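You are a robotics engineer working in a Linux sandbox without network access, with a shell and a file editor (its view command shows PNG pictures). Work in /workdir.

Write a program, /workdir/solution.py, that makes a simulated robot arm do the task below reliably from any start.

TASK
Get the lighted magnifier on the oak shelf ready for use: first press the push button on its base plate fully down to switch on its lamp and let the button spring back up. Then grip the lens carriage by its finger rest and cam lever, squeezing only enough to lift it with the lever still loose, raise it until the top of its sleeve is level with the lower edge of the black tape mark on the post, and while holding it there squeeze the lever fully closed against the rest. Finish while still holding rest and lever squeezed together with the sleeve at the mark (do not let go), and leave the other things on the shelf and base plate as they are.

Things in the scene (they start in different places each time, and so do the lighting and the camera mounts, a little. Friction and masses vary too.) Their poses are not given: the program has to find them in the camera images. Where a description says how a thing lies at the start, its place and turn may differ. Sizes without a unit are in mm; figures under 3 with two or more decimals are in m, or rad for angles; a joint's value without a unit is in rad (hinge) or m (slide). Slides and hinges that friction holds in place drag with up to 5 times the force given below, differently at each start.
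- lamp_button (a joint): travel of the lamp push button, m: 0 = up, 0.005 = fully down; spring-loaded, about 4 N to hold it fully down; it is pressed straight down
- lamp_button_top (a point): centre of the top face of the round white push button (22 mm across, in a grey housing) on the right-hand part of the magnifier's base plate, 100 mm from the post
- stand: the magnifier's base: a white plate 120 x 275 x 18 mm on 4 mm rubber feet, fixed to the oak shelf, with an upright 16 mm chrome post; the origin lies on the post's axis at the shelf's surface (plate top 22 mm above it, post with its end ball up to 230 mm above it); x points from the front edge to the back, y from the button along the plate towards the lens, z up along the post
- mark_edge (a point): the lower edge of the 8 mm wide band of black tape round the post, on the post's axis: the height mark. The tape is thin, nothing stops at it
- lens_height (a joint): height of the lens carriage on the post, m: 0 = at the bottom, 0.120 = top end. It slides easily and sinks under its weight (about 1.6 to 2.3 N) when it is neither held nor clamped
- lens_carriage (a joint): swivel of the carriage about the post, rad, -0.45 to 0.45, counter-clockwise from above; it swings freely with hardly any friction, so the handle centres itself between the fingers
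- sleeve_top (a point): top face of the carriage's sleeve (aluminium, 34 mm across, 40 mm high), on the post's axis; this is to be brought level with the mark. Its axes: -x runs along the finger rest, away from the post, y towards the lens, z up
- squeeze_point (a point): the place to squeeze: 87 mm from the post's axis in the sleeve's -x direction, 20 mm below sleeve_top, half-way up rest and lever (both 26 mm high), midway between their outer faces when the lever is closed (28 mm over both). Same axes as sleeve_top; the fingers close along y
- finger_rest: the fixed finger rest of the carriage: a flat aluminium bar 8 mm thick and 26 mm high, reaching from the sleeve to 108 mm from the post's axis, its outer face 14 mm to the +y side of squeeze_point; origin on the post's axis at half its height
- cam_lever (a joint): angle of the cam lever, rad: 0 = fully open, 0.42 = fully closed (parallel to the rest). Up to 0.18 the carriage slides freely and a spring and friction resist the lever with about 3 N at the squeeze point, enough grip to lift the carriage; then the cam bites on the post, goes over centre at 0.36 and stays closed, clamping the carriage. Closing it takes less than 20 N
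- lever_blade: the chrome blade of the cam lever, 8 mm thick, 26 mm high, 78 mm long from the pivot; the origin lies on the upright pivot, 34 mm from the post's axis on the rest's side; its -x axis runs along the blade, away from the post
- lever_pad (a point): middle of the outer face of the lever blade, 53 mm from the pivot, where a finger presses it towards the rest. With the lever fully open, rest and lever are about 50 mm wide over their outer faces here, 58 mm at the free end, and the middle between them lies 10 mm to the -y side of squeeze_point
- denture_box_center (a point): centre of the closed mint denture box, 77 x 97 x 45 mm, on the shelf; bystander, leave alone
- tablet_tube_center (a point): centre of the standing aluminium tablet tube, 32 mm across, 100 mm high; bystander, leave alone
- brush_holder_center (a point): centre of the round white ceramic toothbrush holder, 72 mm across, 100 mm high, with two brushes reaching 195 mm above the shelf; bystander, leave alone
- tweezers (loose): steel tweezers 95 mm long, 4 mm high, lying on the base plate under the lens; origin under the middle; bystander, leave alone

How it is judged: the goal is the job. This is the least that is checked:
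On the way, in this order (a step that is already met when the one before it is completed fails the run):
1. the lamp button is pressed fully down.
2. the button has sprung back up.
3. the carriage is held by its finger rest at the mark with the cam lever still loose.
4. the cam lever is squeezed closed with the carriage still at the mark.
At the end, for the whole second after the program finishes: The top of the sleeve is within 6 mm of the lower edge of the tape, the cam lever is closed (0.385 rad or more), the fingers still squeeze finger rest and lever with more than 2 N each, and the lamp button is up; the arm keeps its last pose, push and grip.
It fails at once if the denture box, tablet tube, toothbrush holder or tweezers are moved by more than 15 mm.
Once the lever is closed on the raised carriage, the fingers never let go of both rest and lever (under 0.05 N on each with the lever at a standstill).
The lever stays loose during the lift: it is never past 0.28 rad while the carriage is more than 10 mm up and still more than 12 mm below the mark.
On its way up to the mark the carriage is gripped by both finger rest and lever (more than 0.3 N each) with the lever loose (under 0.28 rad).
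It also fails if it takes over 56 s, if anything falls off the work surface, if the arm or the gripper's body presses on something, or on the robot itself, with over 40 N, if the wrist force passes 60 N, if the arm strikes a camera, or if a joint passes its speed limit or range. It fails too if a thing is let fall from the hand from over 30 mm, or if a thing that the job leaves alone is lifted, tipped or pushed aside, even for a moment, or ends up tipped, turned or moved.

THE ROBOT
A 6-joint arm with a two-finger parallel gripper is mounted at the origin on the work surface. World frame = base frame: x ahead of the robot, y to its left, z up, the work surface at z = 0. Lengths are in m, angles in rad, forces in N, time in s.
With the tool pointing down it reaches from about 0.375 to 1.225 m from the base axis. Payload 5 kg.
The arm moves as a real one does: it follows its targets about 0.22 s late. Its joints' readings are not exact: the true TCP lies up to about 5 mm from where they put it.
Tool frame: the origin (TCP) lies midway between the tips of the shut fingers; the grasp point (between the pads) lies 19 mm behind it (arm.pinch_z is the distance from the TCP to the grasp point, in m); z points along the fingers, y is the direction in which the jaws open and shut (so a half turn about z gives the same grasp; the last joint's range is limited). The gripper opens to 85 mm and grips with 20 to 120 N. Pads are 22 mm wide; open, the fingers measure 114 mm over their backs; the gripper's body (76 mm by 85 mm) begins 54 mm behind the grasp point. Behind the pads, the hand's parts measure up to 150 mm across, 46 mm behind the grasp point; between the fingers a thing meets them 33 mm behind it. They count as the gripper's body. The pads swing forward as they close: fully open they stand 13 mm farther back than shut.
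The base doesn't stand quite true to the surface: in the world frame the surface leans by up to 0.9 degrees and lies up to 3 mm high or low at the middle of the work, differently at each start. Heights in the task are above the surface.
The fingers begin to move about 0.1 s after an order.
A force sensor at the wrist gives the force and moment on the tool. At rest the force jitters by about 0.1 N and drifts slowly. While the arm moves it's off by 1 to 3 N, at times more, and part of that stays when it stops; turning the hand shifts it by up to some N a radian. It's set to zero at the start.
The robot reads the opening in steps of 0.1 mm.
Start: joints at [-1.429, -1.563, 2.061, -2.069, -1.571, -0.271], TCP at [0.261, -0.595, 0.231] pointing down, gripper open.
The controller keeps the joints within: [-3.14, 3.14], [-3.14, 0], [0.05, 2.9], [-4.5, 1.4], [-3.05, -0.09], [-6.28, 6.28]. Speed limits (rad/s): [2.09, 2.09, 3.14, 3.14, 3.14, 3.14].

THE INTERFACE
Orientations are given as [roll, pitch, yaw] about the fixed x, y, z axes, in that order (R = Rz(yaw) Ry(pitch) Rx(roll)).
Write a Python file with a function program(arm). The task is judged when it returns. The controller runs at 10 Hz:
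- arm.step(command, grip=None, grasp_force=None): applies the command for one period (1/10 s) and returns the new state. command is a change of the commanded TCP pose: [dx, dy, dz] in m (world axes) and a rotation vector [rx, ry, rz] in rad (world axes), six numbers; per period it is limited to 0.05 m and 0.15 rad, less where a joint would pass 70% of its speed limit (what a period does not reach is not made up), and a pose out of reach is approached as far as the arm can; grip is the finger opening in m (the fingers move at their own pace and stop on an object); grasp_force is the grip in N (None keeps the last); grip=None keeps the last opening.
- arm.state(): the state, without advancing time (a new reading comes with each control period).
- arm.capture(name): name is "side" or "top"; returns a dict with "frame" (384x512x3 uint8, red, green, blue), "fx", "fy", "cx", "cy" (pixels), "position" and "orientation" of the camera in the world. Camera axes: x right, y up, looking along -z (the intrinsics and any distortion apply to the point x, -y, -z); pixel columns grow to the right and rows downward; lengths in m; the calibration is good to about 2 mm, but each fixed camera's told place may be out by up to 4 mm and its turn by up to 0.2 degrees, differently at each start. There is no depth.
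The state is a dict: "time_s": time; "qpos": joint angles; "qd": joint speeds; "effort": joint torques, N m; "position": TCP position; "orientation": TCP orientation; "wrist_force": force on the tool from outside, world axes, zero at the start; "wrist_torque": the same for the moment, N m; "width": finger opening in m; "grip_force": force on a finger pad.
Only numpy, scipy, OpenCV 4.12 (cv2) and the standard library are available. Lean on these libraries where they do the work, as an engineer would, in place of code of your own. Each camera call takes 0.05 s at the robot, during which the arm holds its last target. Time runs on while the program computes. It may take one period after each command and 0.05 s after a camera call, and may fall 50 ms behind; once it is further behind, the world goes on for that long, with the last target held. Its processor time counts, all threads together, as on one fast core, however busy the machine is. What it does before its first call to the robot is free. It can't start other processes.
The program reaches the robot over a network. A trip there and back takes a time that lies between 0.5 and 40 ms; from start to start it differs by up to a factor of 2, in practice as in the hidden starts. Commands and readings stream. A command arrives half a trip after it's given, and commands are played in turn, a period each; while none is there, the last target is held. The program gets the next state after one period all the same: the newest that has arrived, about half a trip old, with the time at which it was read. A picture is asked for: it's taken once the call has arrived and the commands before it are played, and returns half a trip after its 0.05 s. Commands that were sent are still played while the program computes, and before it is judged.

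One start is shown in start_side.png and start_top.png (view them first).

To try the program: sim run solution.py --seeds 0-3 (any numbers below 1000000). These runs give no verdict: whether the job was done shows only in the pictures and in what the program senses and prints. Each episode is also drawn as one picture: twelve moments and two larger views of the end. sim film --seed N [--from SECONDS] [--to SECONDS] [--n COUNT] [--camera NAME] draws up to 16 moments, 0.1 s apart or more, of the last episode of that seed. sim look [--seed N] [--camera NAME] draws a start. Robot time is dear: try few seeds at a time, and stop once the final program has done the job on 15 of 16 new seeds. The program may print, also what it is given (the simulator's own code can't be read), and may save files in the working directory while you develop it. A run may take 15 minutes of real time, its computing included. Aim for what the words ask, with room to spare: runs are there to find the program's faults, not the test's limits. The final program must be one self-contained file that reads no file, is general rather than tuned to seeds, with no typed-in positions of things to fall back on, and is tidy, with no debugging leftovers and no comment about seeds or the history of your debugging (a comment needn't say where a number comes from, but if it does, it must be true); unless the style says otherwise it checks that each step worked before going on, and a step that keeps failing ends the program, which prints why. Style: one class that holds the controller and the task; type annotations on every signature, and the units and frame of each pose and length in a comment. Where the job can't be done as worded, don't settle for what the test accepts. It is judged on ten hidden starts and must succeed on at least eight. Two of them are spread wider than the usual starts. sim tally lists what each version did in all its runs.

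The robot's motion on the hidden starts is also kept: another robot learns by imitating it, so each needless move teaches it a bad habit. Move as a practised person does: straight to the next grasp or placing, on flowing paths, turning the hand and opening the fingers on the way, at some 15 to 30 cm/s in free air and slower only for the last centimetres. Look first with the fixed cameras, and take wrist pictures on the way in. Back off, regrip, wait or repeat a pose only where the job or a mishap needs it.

View /workdir/start_side.png

View /workdir/start_top.png

```bash
cd /workdir; ls -la; sim --help; sim run --help; sim look --help; sim film --help; python3 -c "import cv2,scipy,sys;print(cv2.__version__,scipy.__version__,sys.version)"; nproc
```

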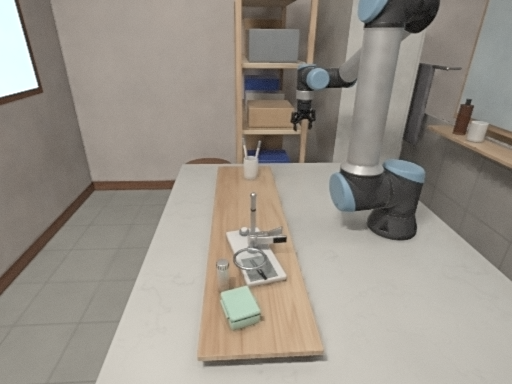

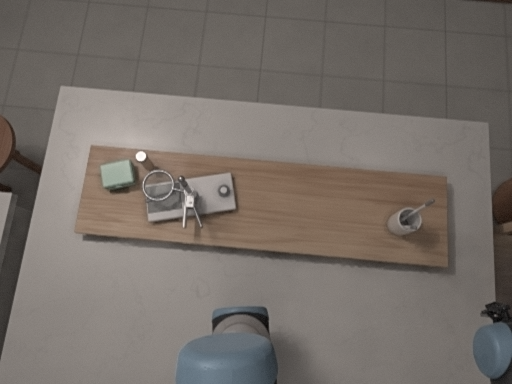

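```text
total 472
drwxr-xr-x  3 agent agent   4096 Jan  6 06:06 .
drwxr-xr-x 23 root  root    4096 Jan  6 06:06 ..
drwxr-xr-x  2 agent agent   4096 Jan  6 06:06 pics
-rw-r--r--  1 agent agent 242524 Jan  1  1970 start_side.png
-rw-r--r--  1 agent agent 224502 Jan  1  1970 start_top.png
usage: sim [-h] {run,look,film,tally} ...

positional arguments:
  {run,look,film,tally}

options:
  -h, --help            show this help message and exit
usage: sim run [-h] [--seeds SEEDS] [--film] program

positional arguments:
  program

options:
  -h, --help     show this help message and exit
  --seeds SEEDS
  --film
usage: sim look [-h] [--seed SEED] [--camera CAMERA]

options:
  -h, --help       show this help message and exit
  --seed SEED
  --camera CAMERA
usage: sim film [-h] [--seed SEED] [--from START] [--to STOP] [--n N]
                [--camera CAMERA]

options:
  -h, --help       show this help message and exit
  --seed SEED
  --from START
  --to STOP
  --n N
  --camera CAMERA
4.12.0 1.16.1 3.13.15 (main, Aug  5 2026, 12:25:43) [GCC 15.3.0]
4
```

```bash
cd /workdir; mkdir -p data; cat > grab.py <<'E'
import numpy as np, pickle, time, os
def program(arm):
    out={'state':arm.state()}
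    for n in ('side','top'):
        out[n]=[arm.capture(n) for _ in range(3)]
        print(n,{k:v for k,v in out[n][0].items() if k!='frame'})
    print(arm.state(), arm.pinch_z, [a for a in dir(arm) if not a.startswith('_')])
    k=len(os.listdir('data'))
    pickle.dump(out,open('data/s%03d.pkl'%k,'wb'))
E
sim run grab.py --seeds 0-1; ls data pics; sim look --seed 0; sim tally
```

```text
seed 0: ran (1.62 s)
  peaks (forces smoothed over 0.04 s; joint_speed as a share of its limit): {'wrist_N': 0.03, 'joint_speed': 0.0}
  printed:
    side {'fx': 316.80348778259525, 'fy': 316.80348778259525, 'cx': 255.72668279826019, 'cy': 191.59036577457604, 'position': array([0.64068682, 1.03138374, 0.69063998]), 'orientation': array([ 1.10508853, -0.01800867,  3.07843129])}
    top {'fx': 406.97243020433194, 'fy': 406.97243020433194, 'cx': 254.4315721382657, 'cy': 196.1239062327518, 'position': array([0.32331698, 0.00267972, 1.29300882]), 'orientation': array([ 0.21167518,  0.01039576, -1.59473234])}
    {'time_s': 0.3167, 'qpos': array([-1.42899768, -1.56329891,  2.06119956, -2.06880044, -1.57079535,
           -0.27099969]), 'qd': array([ 3.73440092e-04,  1.06629146e-04, -1.06422011e-03,  1.28028925e-05,
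           -1.04302014e-03, -6.76564839e-04]), 'effort': array([-3.50888122e-01, -4.13415109e+01, -4.16473944e+01, -4.03082845e+00,
            8.68895634e-03,  5.48380666e-02]), 'position': array([ 0.26076497, -0.5954228 ,  0.23134579]), 'orientation': array([ 3.14156590e+00, -9.99536529e-05, -1.15799799e+00]), 'wrist_force': array([-0.04041415, -0.10094092,  0.02297504]), 'wrist_torque': array([0.00367616, 0.00056892, 0.01067748]), 'grip_force': 0.0, 'width': 0.085386} 0.0187 ['MotionError', 'capture', 'pinch_z', 'state', 'step']
seed 1: ran (1.62 s)
  peaks (forces smoothed over 0.04 s; joint_speed as a share of its limit): {'wrist_N': 0.02, 'joint_speed': 0.0}
  printed:
    side {'fx': 316.80348778259525, 'fy': 316.80348778259525, 'cx': 255.72668279826019, 'cy': 191.59036577457604, 'position': array([0.64862573, 1.05222133, 0.69164434]), 'orientation': array([1.1053758 , 0.00821318, 3.05581084])}
    top {'fx': 406.97243020433194, 'fy': 406.97243020433194, 'cx': 254.4315721382657, 'cy': 196.1239062327518, 'position': array([0.32428291, 0.02437373, 1.31589443]), 'orientation': array([ 0.20734732,  0.00697796, -1.61084122])}
    {'time_s': 0.3167, 'qpos': array([-1.42900272, -1.56329894,  2.06119899, -2.06879685, -1.57079666,
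           -0.27100129]), 'qd': array([-6.23077290e-04, -2.50222236e-04,  6.20083715e-05,  8.71600215e-08,
            6.34803485e-04, -2.89618069e-04]), 'effort': array([ 4.90236098e-01, -4.19262645e+01, -4.14659536e+01, -4.08515563e+00,
           -2.14793484e-02,  4.06347550e-03]), 'position': array([ 0.26076149, -0.59542345,  0.23134573]), 'orientation': array([ 3.14156544e+00, -9.67178993e-05, -1.15800143e+00]), 'wrist_force': array([-0.02127211,  0.00475801,  0.06332297]), 'wrist_torque': array([-0.00024356, -0.00681782, -0.01394465]), 'grip_force': 0.0, 'width': 0.085386} 0.0187 ['MotionError', 'capture', 'pinch_z', 'state', 'step']
2 run
data:
s000.pkl
s001.pkl

pics:
picture: /workdir/pics/look_1.png
version 1, grab.py: 2 runs, on seeds 0-1; peak wrist force 0 N, highest fall 0 mm, largest shift of a thing to be left alone 0 mm
The program as it stands hasn't run.
```

```bash
cd /workdir; sim run grab.py --seeds 2-15 | grep -c ran; cat > geo.py <<'E'
import numpy as np, pickle, cv2
from scipy.spatial.transform import Rotation as Rot
def load(k): return pickle.load(open('data/s%03d.pkl'%k,'rb'))
def proj(c,P):
    R=Rot.from_euler('xyz',c['orientation']).as_matrix()
    q=(np.asarray(P)-c['position'])@R
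    return np.stack([c['cx']+c['fx']*q[...,0]/-q[...,2], c['cy']+c['fy']*q[...,1]/q[...,2]],-1)
def ray(c,u,v):
    R=Rot.from_euler('xyz',c['orientation']).as_matrix()
    d=R@np.array([(u-c['cx'])/c['fx'],-(v-c['cy'])/c['fy'],-1]);return d/np.linalg.norm(d)
E
python3 -c "
from geo import *
for n in ('side','top'):
    ims=[load(k)[n][0]['frame'] for k in range(16)]
    cv2.imwrite('pics/all_%s.png'%n,np.vstack([np.hstack(ims[i*4:i*4+4]) for i in range(4)])[...,::-1])
"; ls data
```

View /workdir/pics/all_side.png

View /workdir/pics/all_top.png

View /workdir/pics/look_1.png

```text
14
s000.pkl
s001.pkl
s002.pkl
s003.pkl
s004.pkl
s005.pkl
s006.pkl
s007.pkl
s008.pkl
s009.pkl
s010.pkl
s011.pkl
s012.pkl
s013.pkl
s014.pkl
s015.pkl
```

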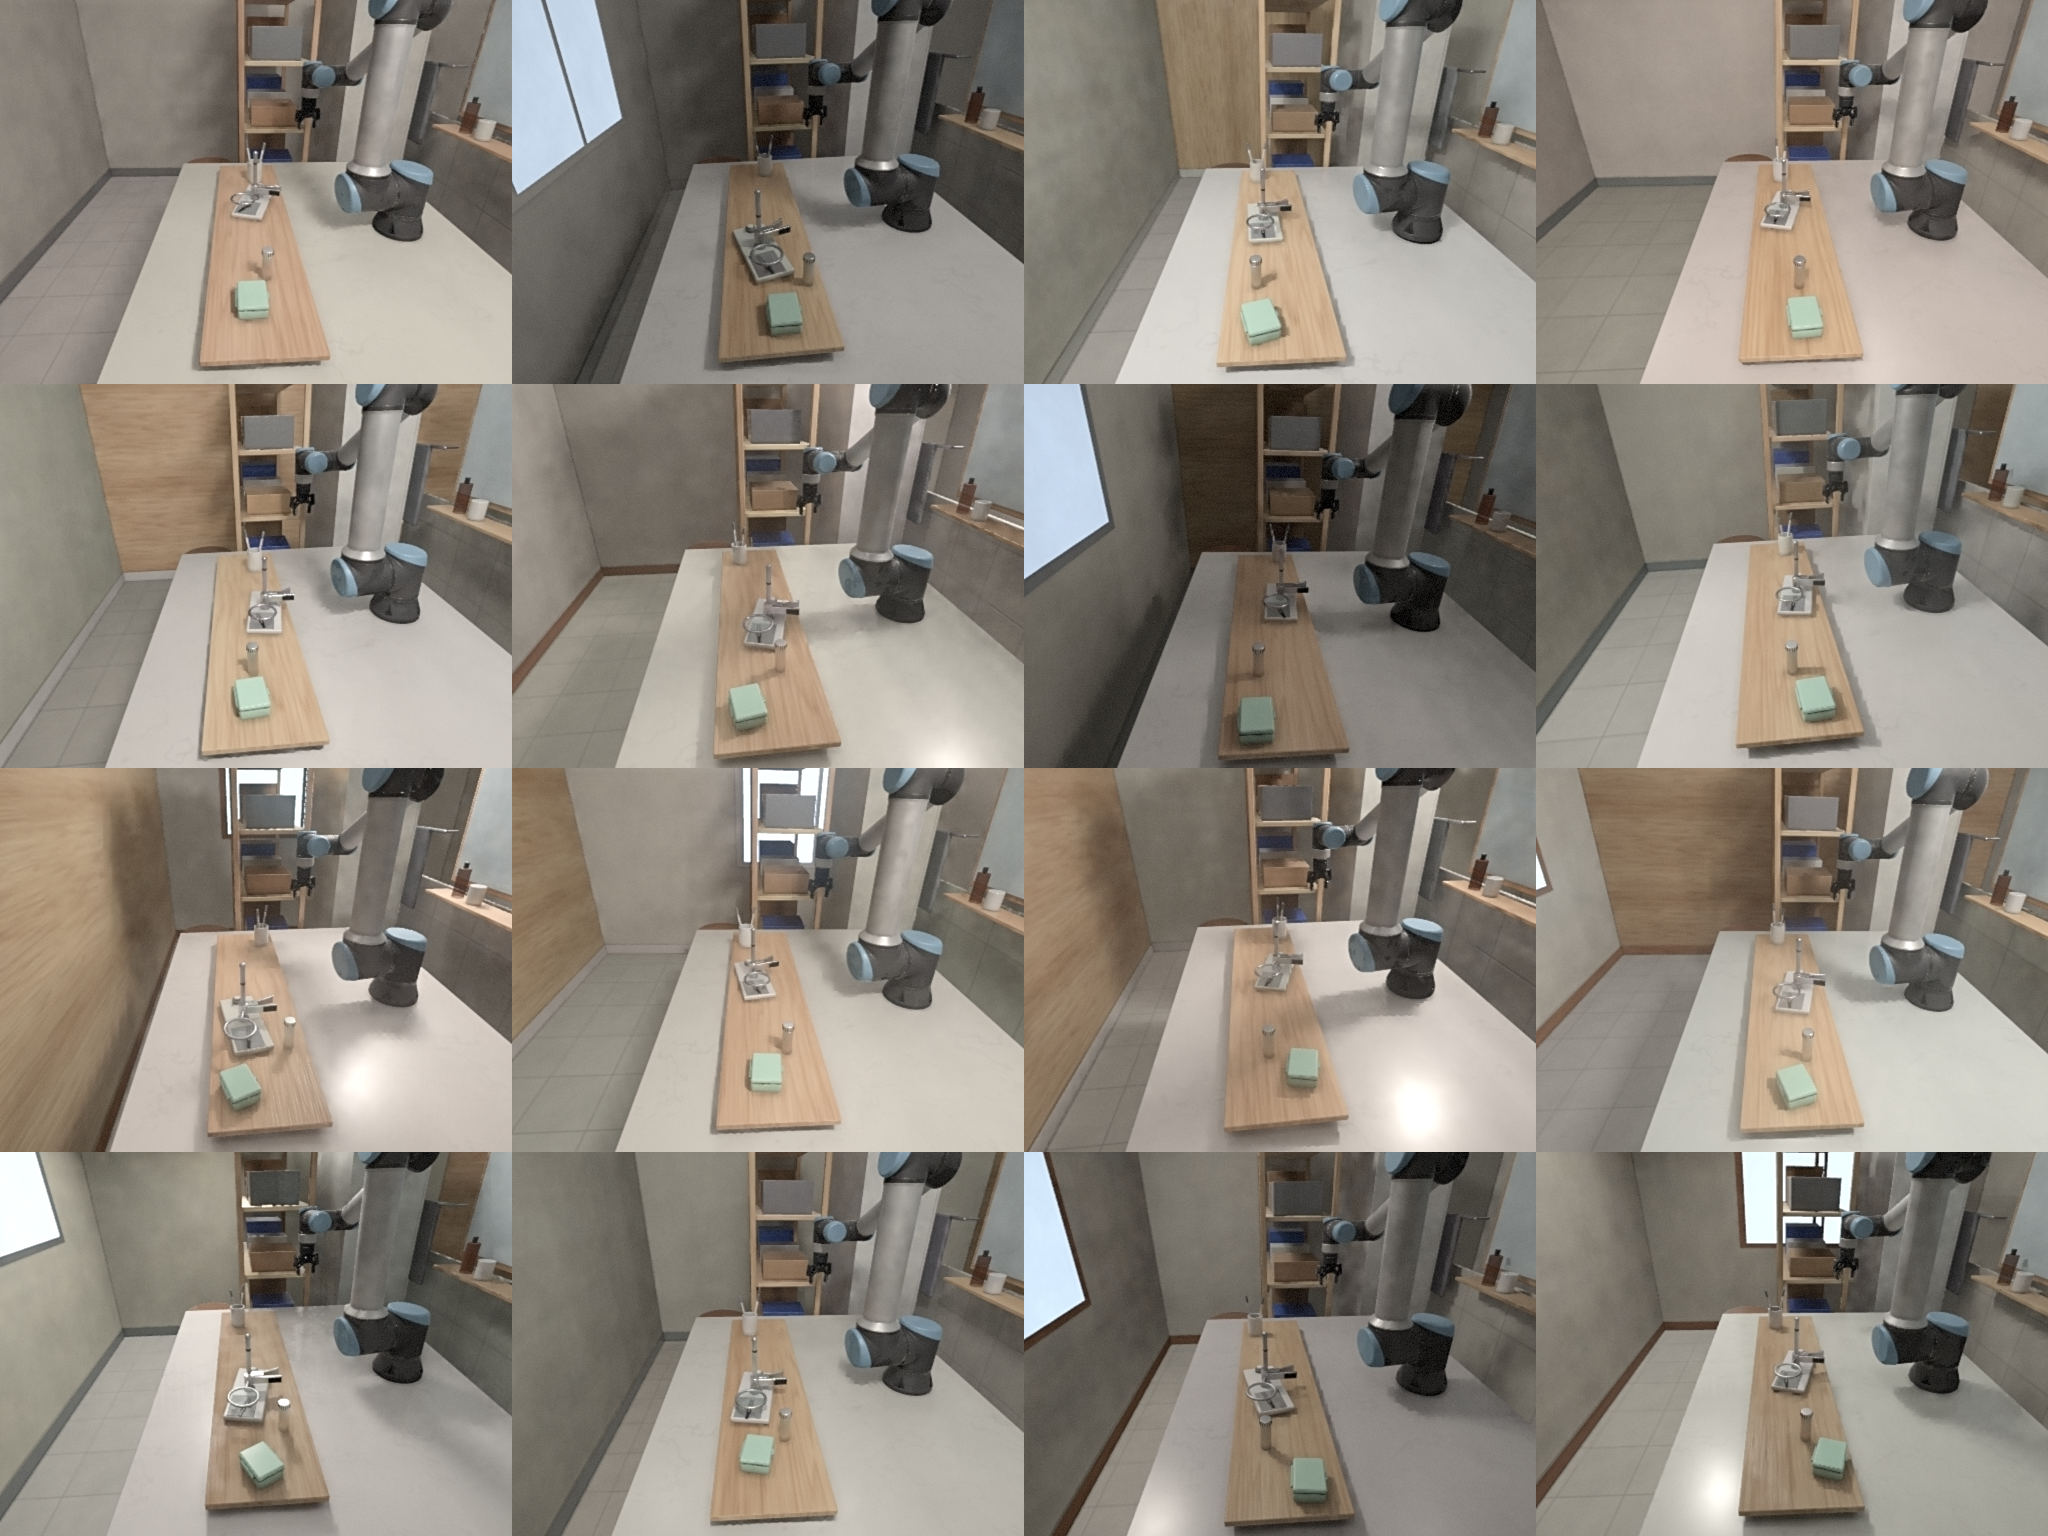

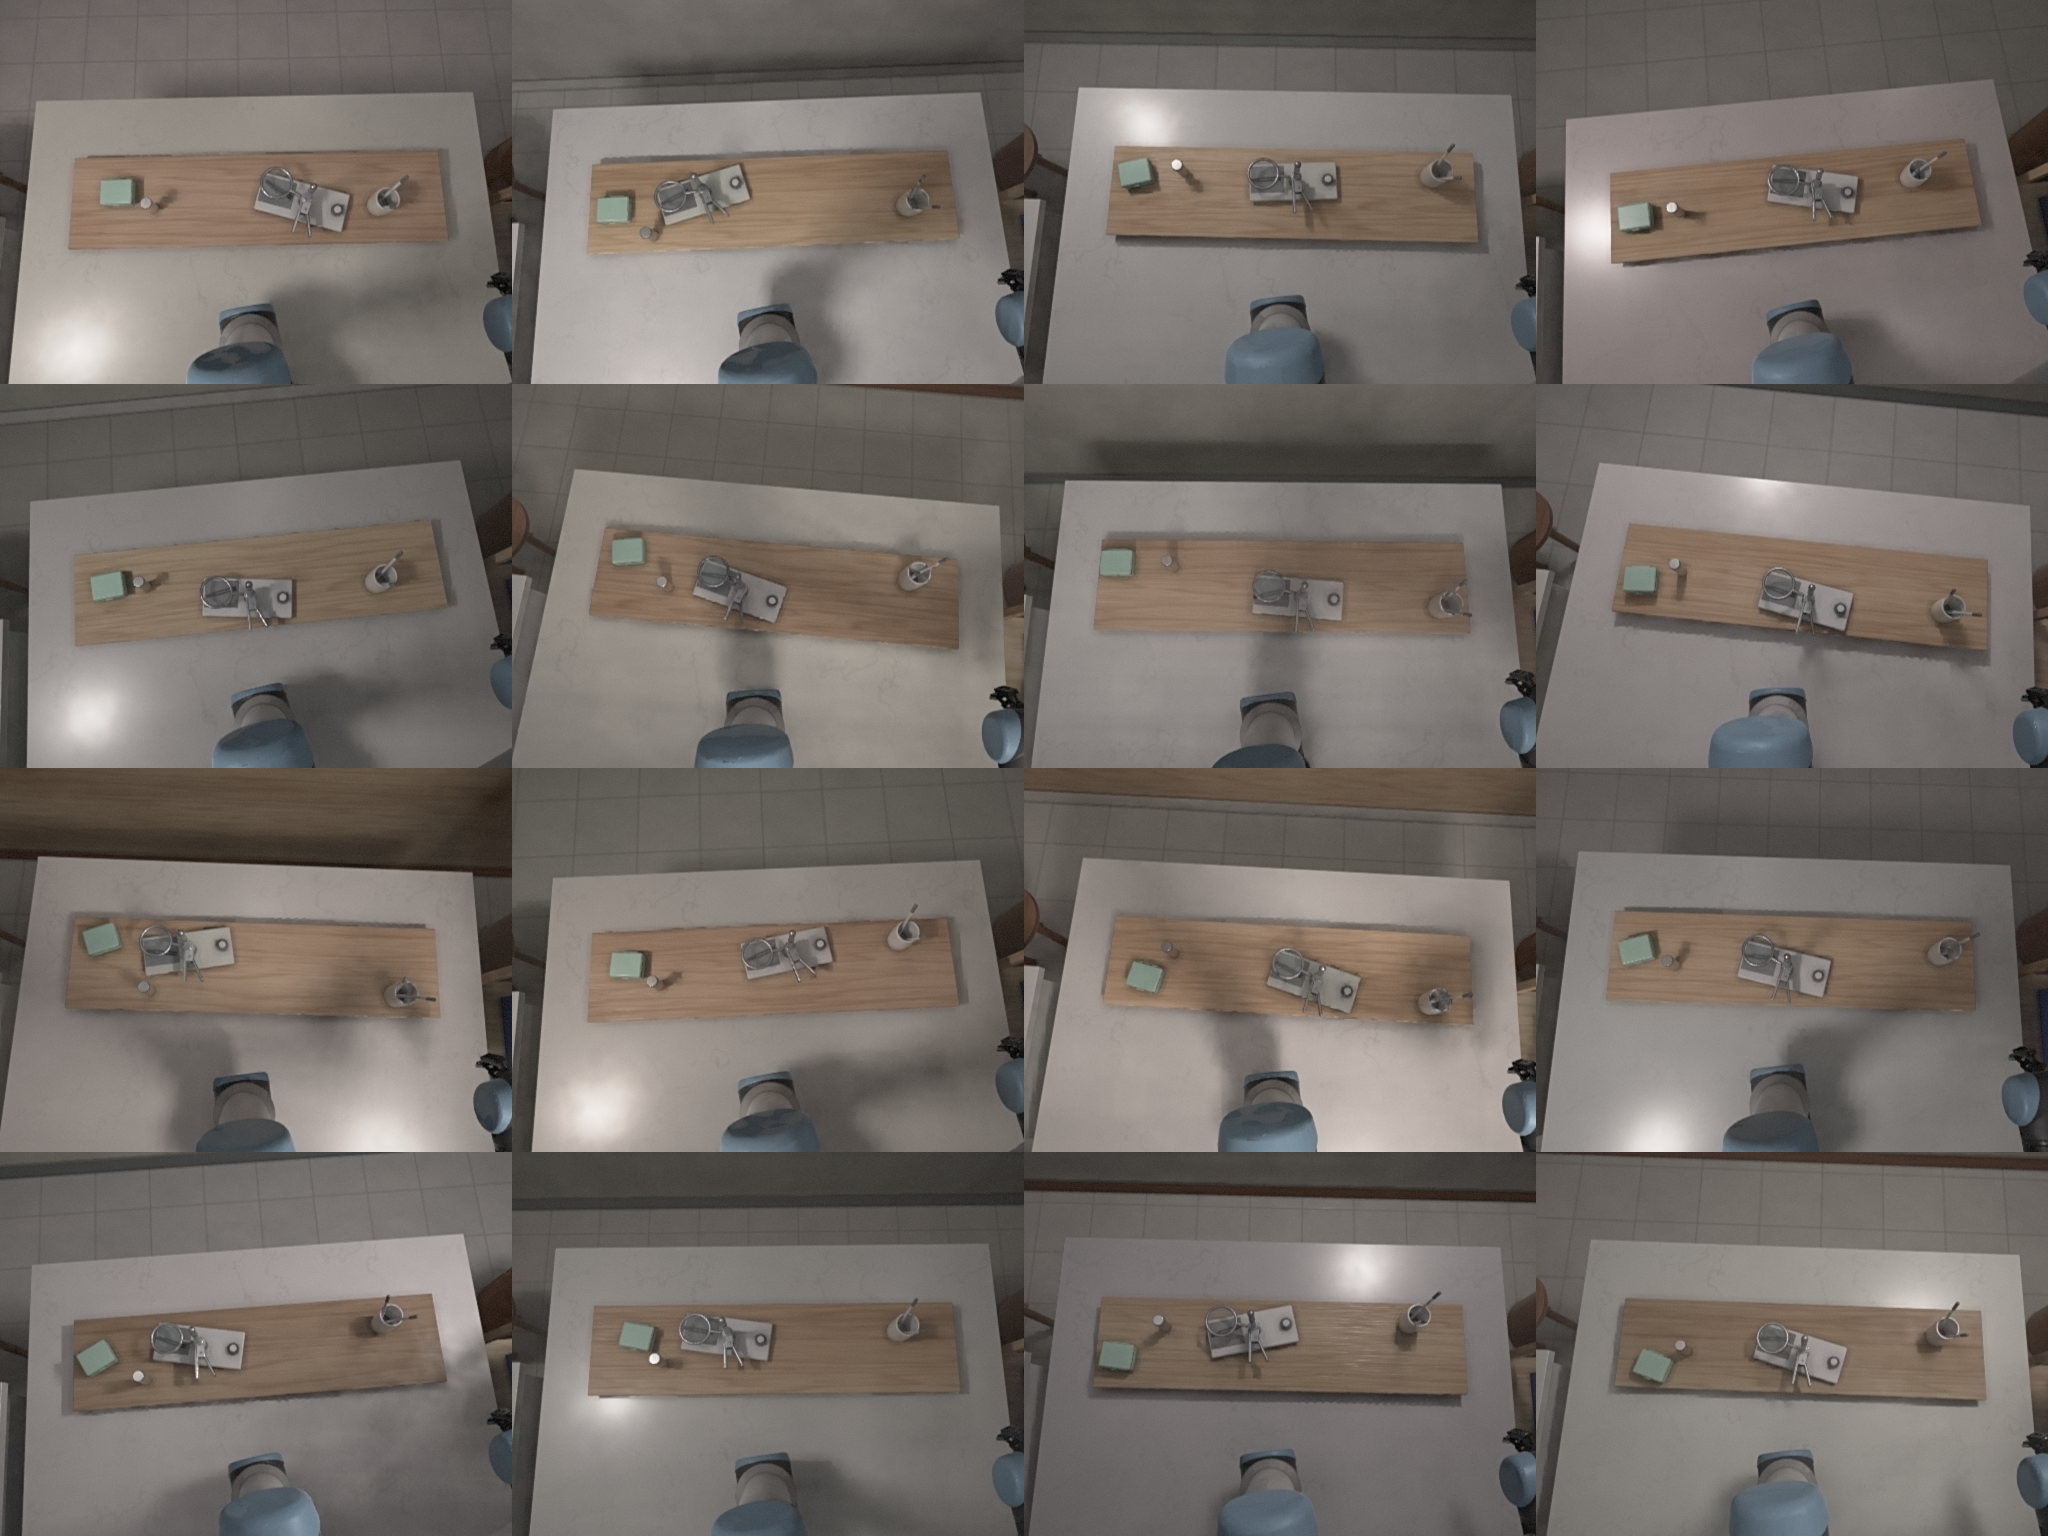

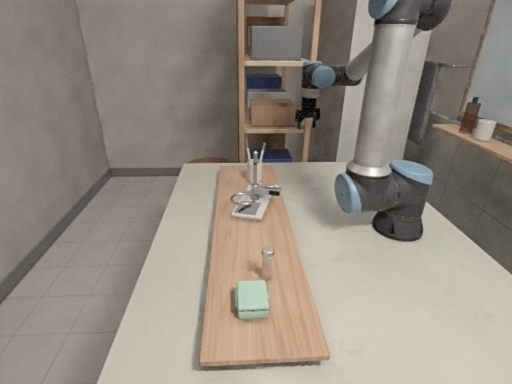

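```bash
cd /workdir; cat > zoom.py <<'E'
from geo import *
top=[(305,203),(190,202),(273,187),(280,195),(250,213),(227,213),(279,213),(272,216),(188,185),(278,186),(293,217),(252,200),(200,195),(216,190),(228,183),(264,203)]
S=[];T=[]
for k in range(16):
    d=load(k); c=d['top'][0]
    r=ray(c,*top[k]); P=c['position']+r*(0.1-c['position'][2])/r[2]
    u,v=top[k]; f=np.mean([x['frame'] for x in d['top']],0)
    f=f[v-45:v+45,u-60:u+60]; T.append(cv2.resize(f*255/np.percentile(f,99.8),None,fx=8,fy=8,interpolation=cv2.INTER_CUBIC))
    u,v=proj(d['side'][0],P).astype(int); f=np.mean([x['frame'] for x in d['side']],0)
    f=f[v-55:v+55,u-45:u+45]; S.append(cv2.resize(f*255/np.percentile(f,99.8),None,fx=7,fy=7,interpolation=cv2.INTER_CUBIC))
    print(k,P, np.std(d['top'][0]['frame'].astype(float)-d['top'][1]['frame']))
cv2.imwrite('pics/zt.png',np.vstack([np.hstack([T[0],T[1]]),np.hstack([T[6],T[8]])])[...,::-1].clip(0,255))
cv2.imwrite('pics/zs.png',np.vstack([np.hstack([S[0],S[1],S[3]]),np.hstack([S[6],S[8],S[10]])])[...,::-1].clip(0,255))
E
python3 zoom.py
```

View /workdir/pics/zt.png

View /workdir/pics/zs.png

```text
0 [ 0.55499795 -0.14139469  0.1       ] 2.119753331301064
1 [0.57007751 0.21952245 0.1       ] 2.139288007206017
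2 [ 0.58634859 -0.01825904  0.1       ] 2.191024303927173
3 [ 0.57749106 -0.06917221  0.1       ] 2.2159045206387304
4 [0.52064475 0.02978878 0.1       ] 2.256007709455446
5 [0.52339896 0.10832864 0.1       ] 2.130545007898674
6 [ 0.53410149 -0.065769    0.1       ] 2.20868160103589
7 [ 0.52116049 -0.02424668  0.1       ] 2.1354513859446245
8 [0.60666735 0.20469327 0.1       ] 2.3222139328827454
9 [ 0.61711253 -0.05714872  0.1       ] 2.1686229735047076
10 [ 0.5179899  -0.08737817  0.1       ] 2.1171701355488337
11 [0.54537557 0.01208922 0.1       ] 2.24583067896198
12 [0.59265009 0.17617333 0.1       ] 2.1759424770194618
13 [0.59252819 0.1387545  0.1       ] 2.276681127385715
14 [0.59432236 0.09418464 0.1       ] 2.287701637929283
15 [0.54278123 0.00485345 0.1       ] 2.1025525635900397
[ WARN:0@1.658] global loadsave.cpp:1063 imwrite_ Unsupported depth image for selected encoder is fallbacked to CV_8U.
```

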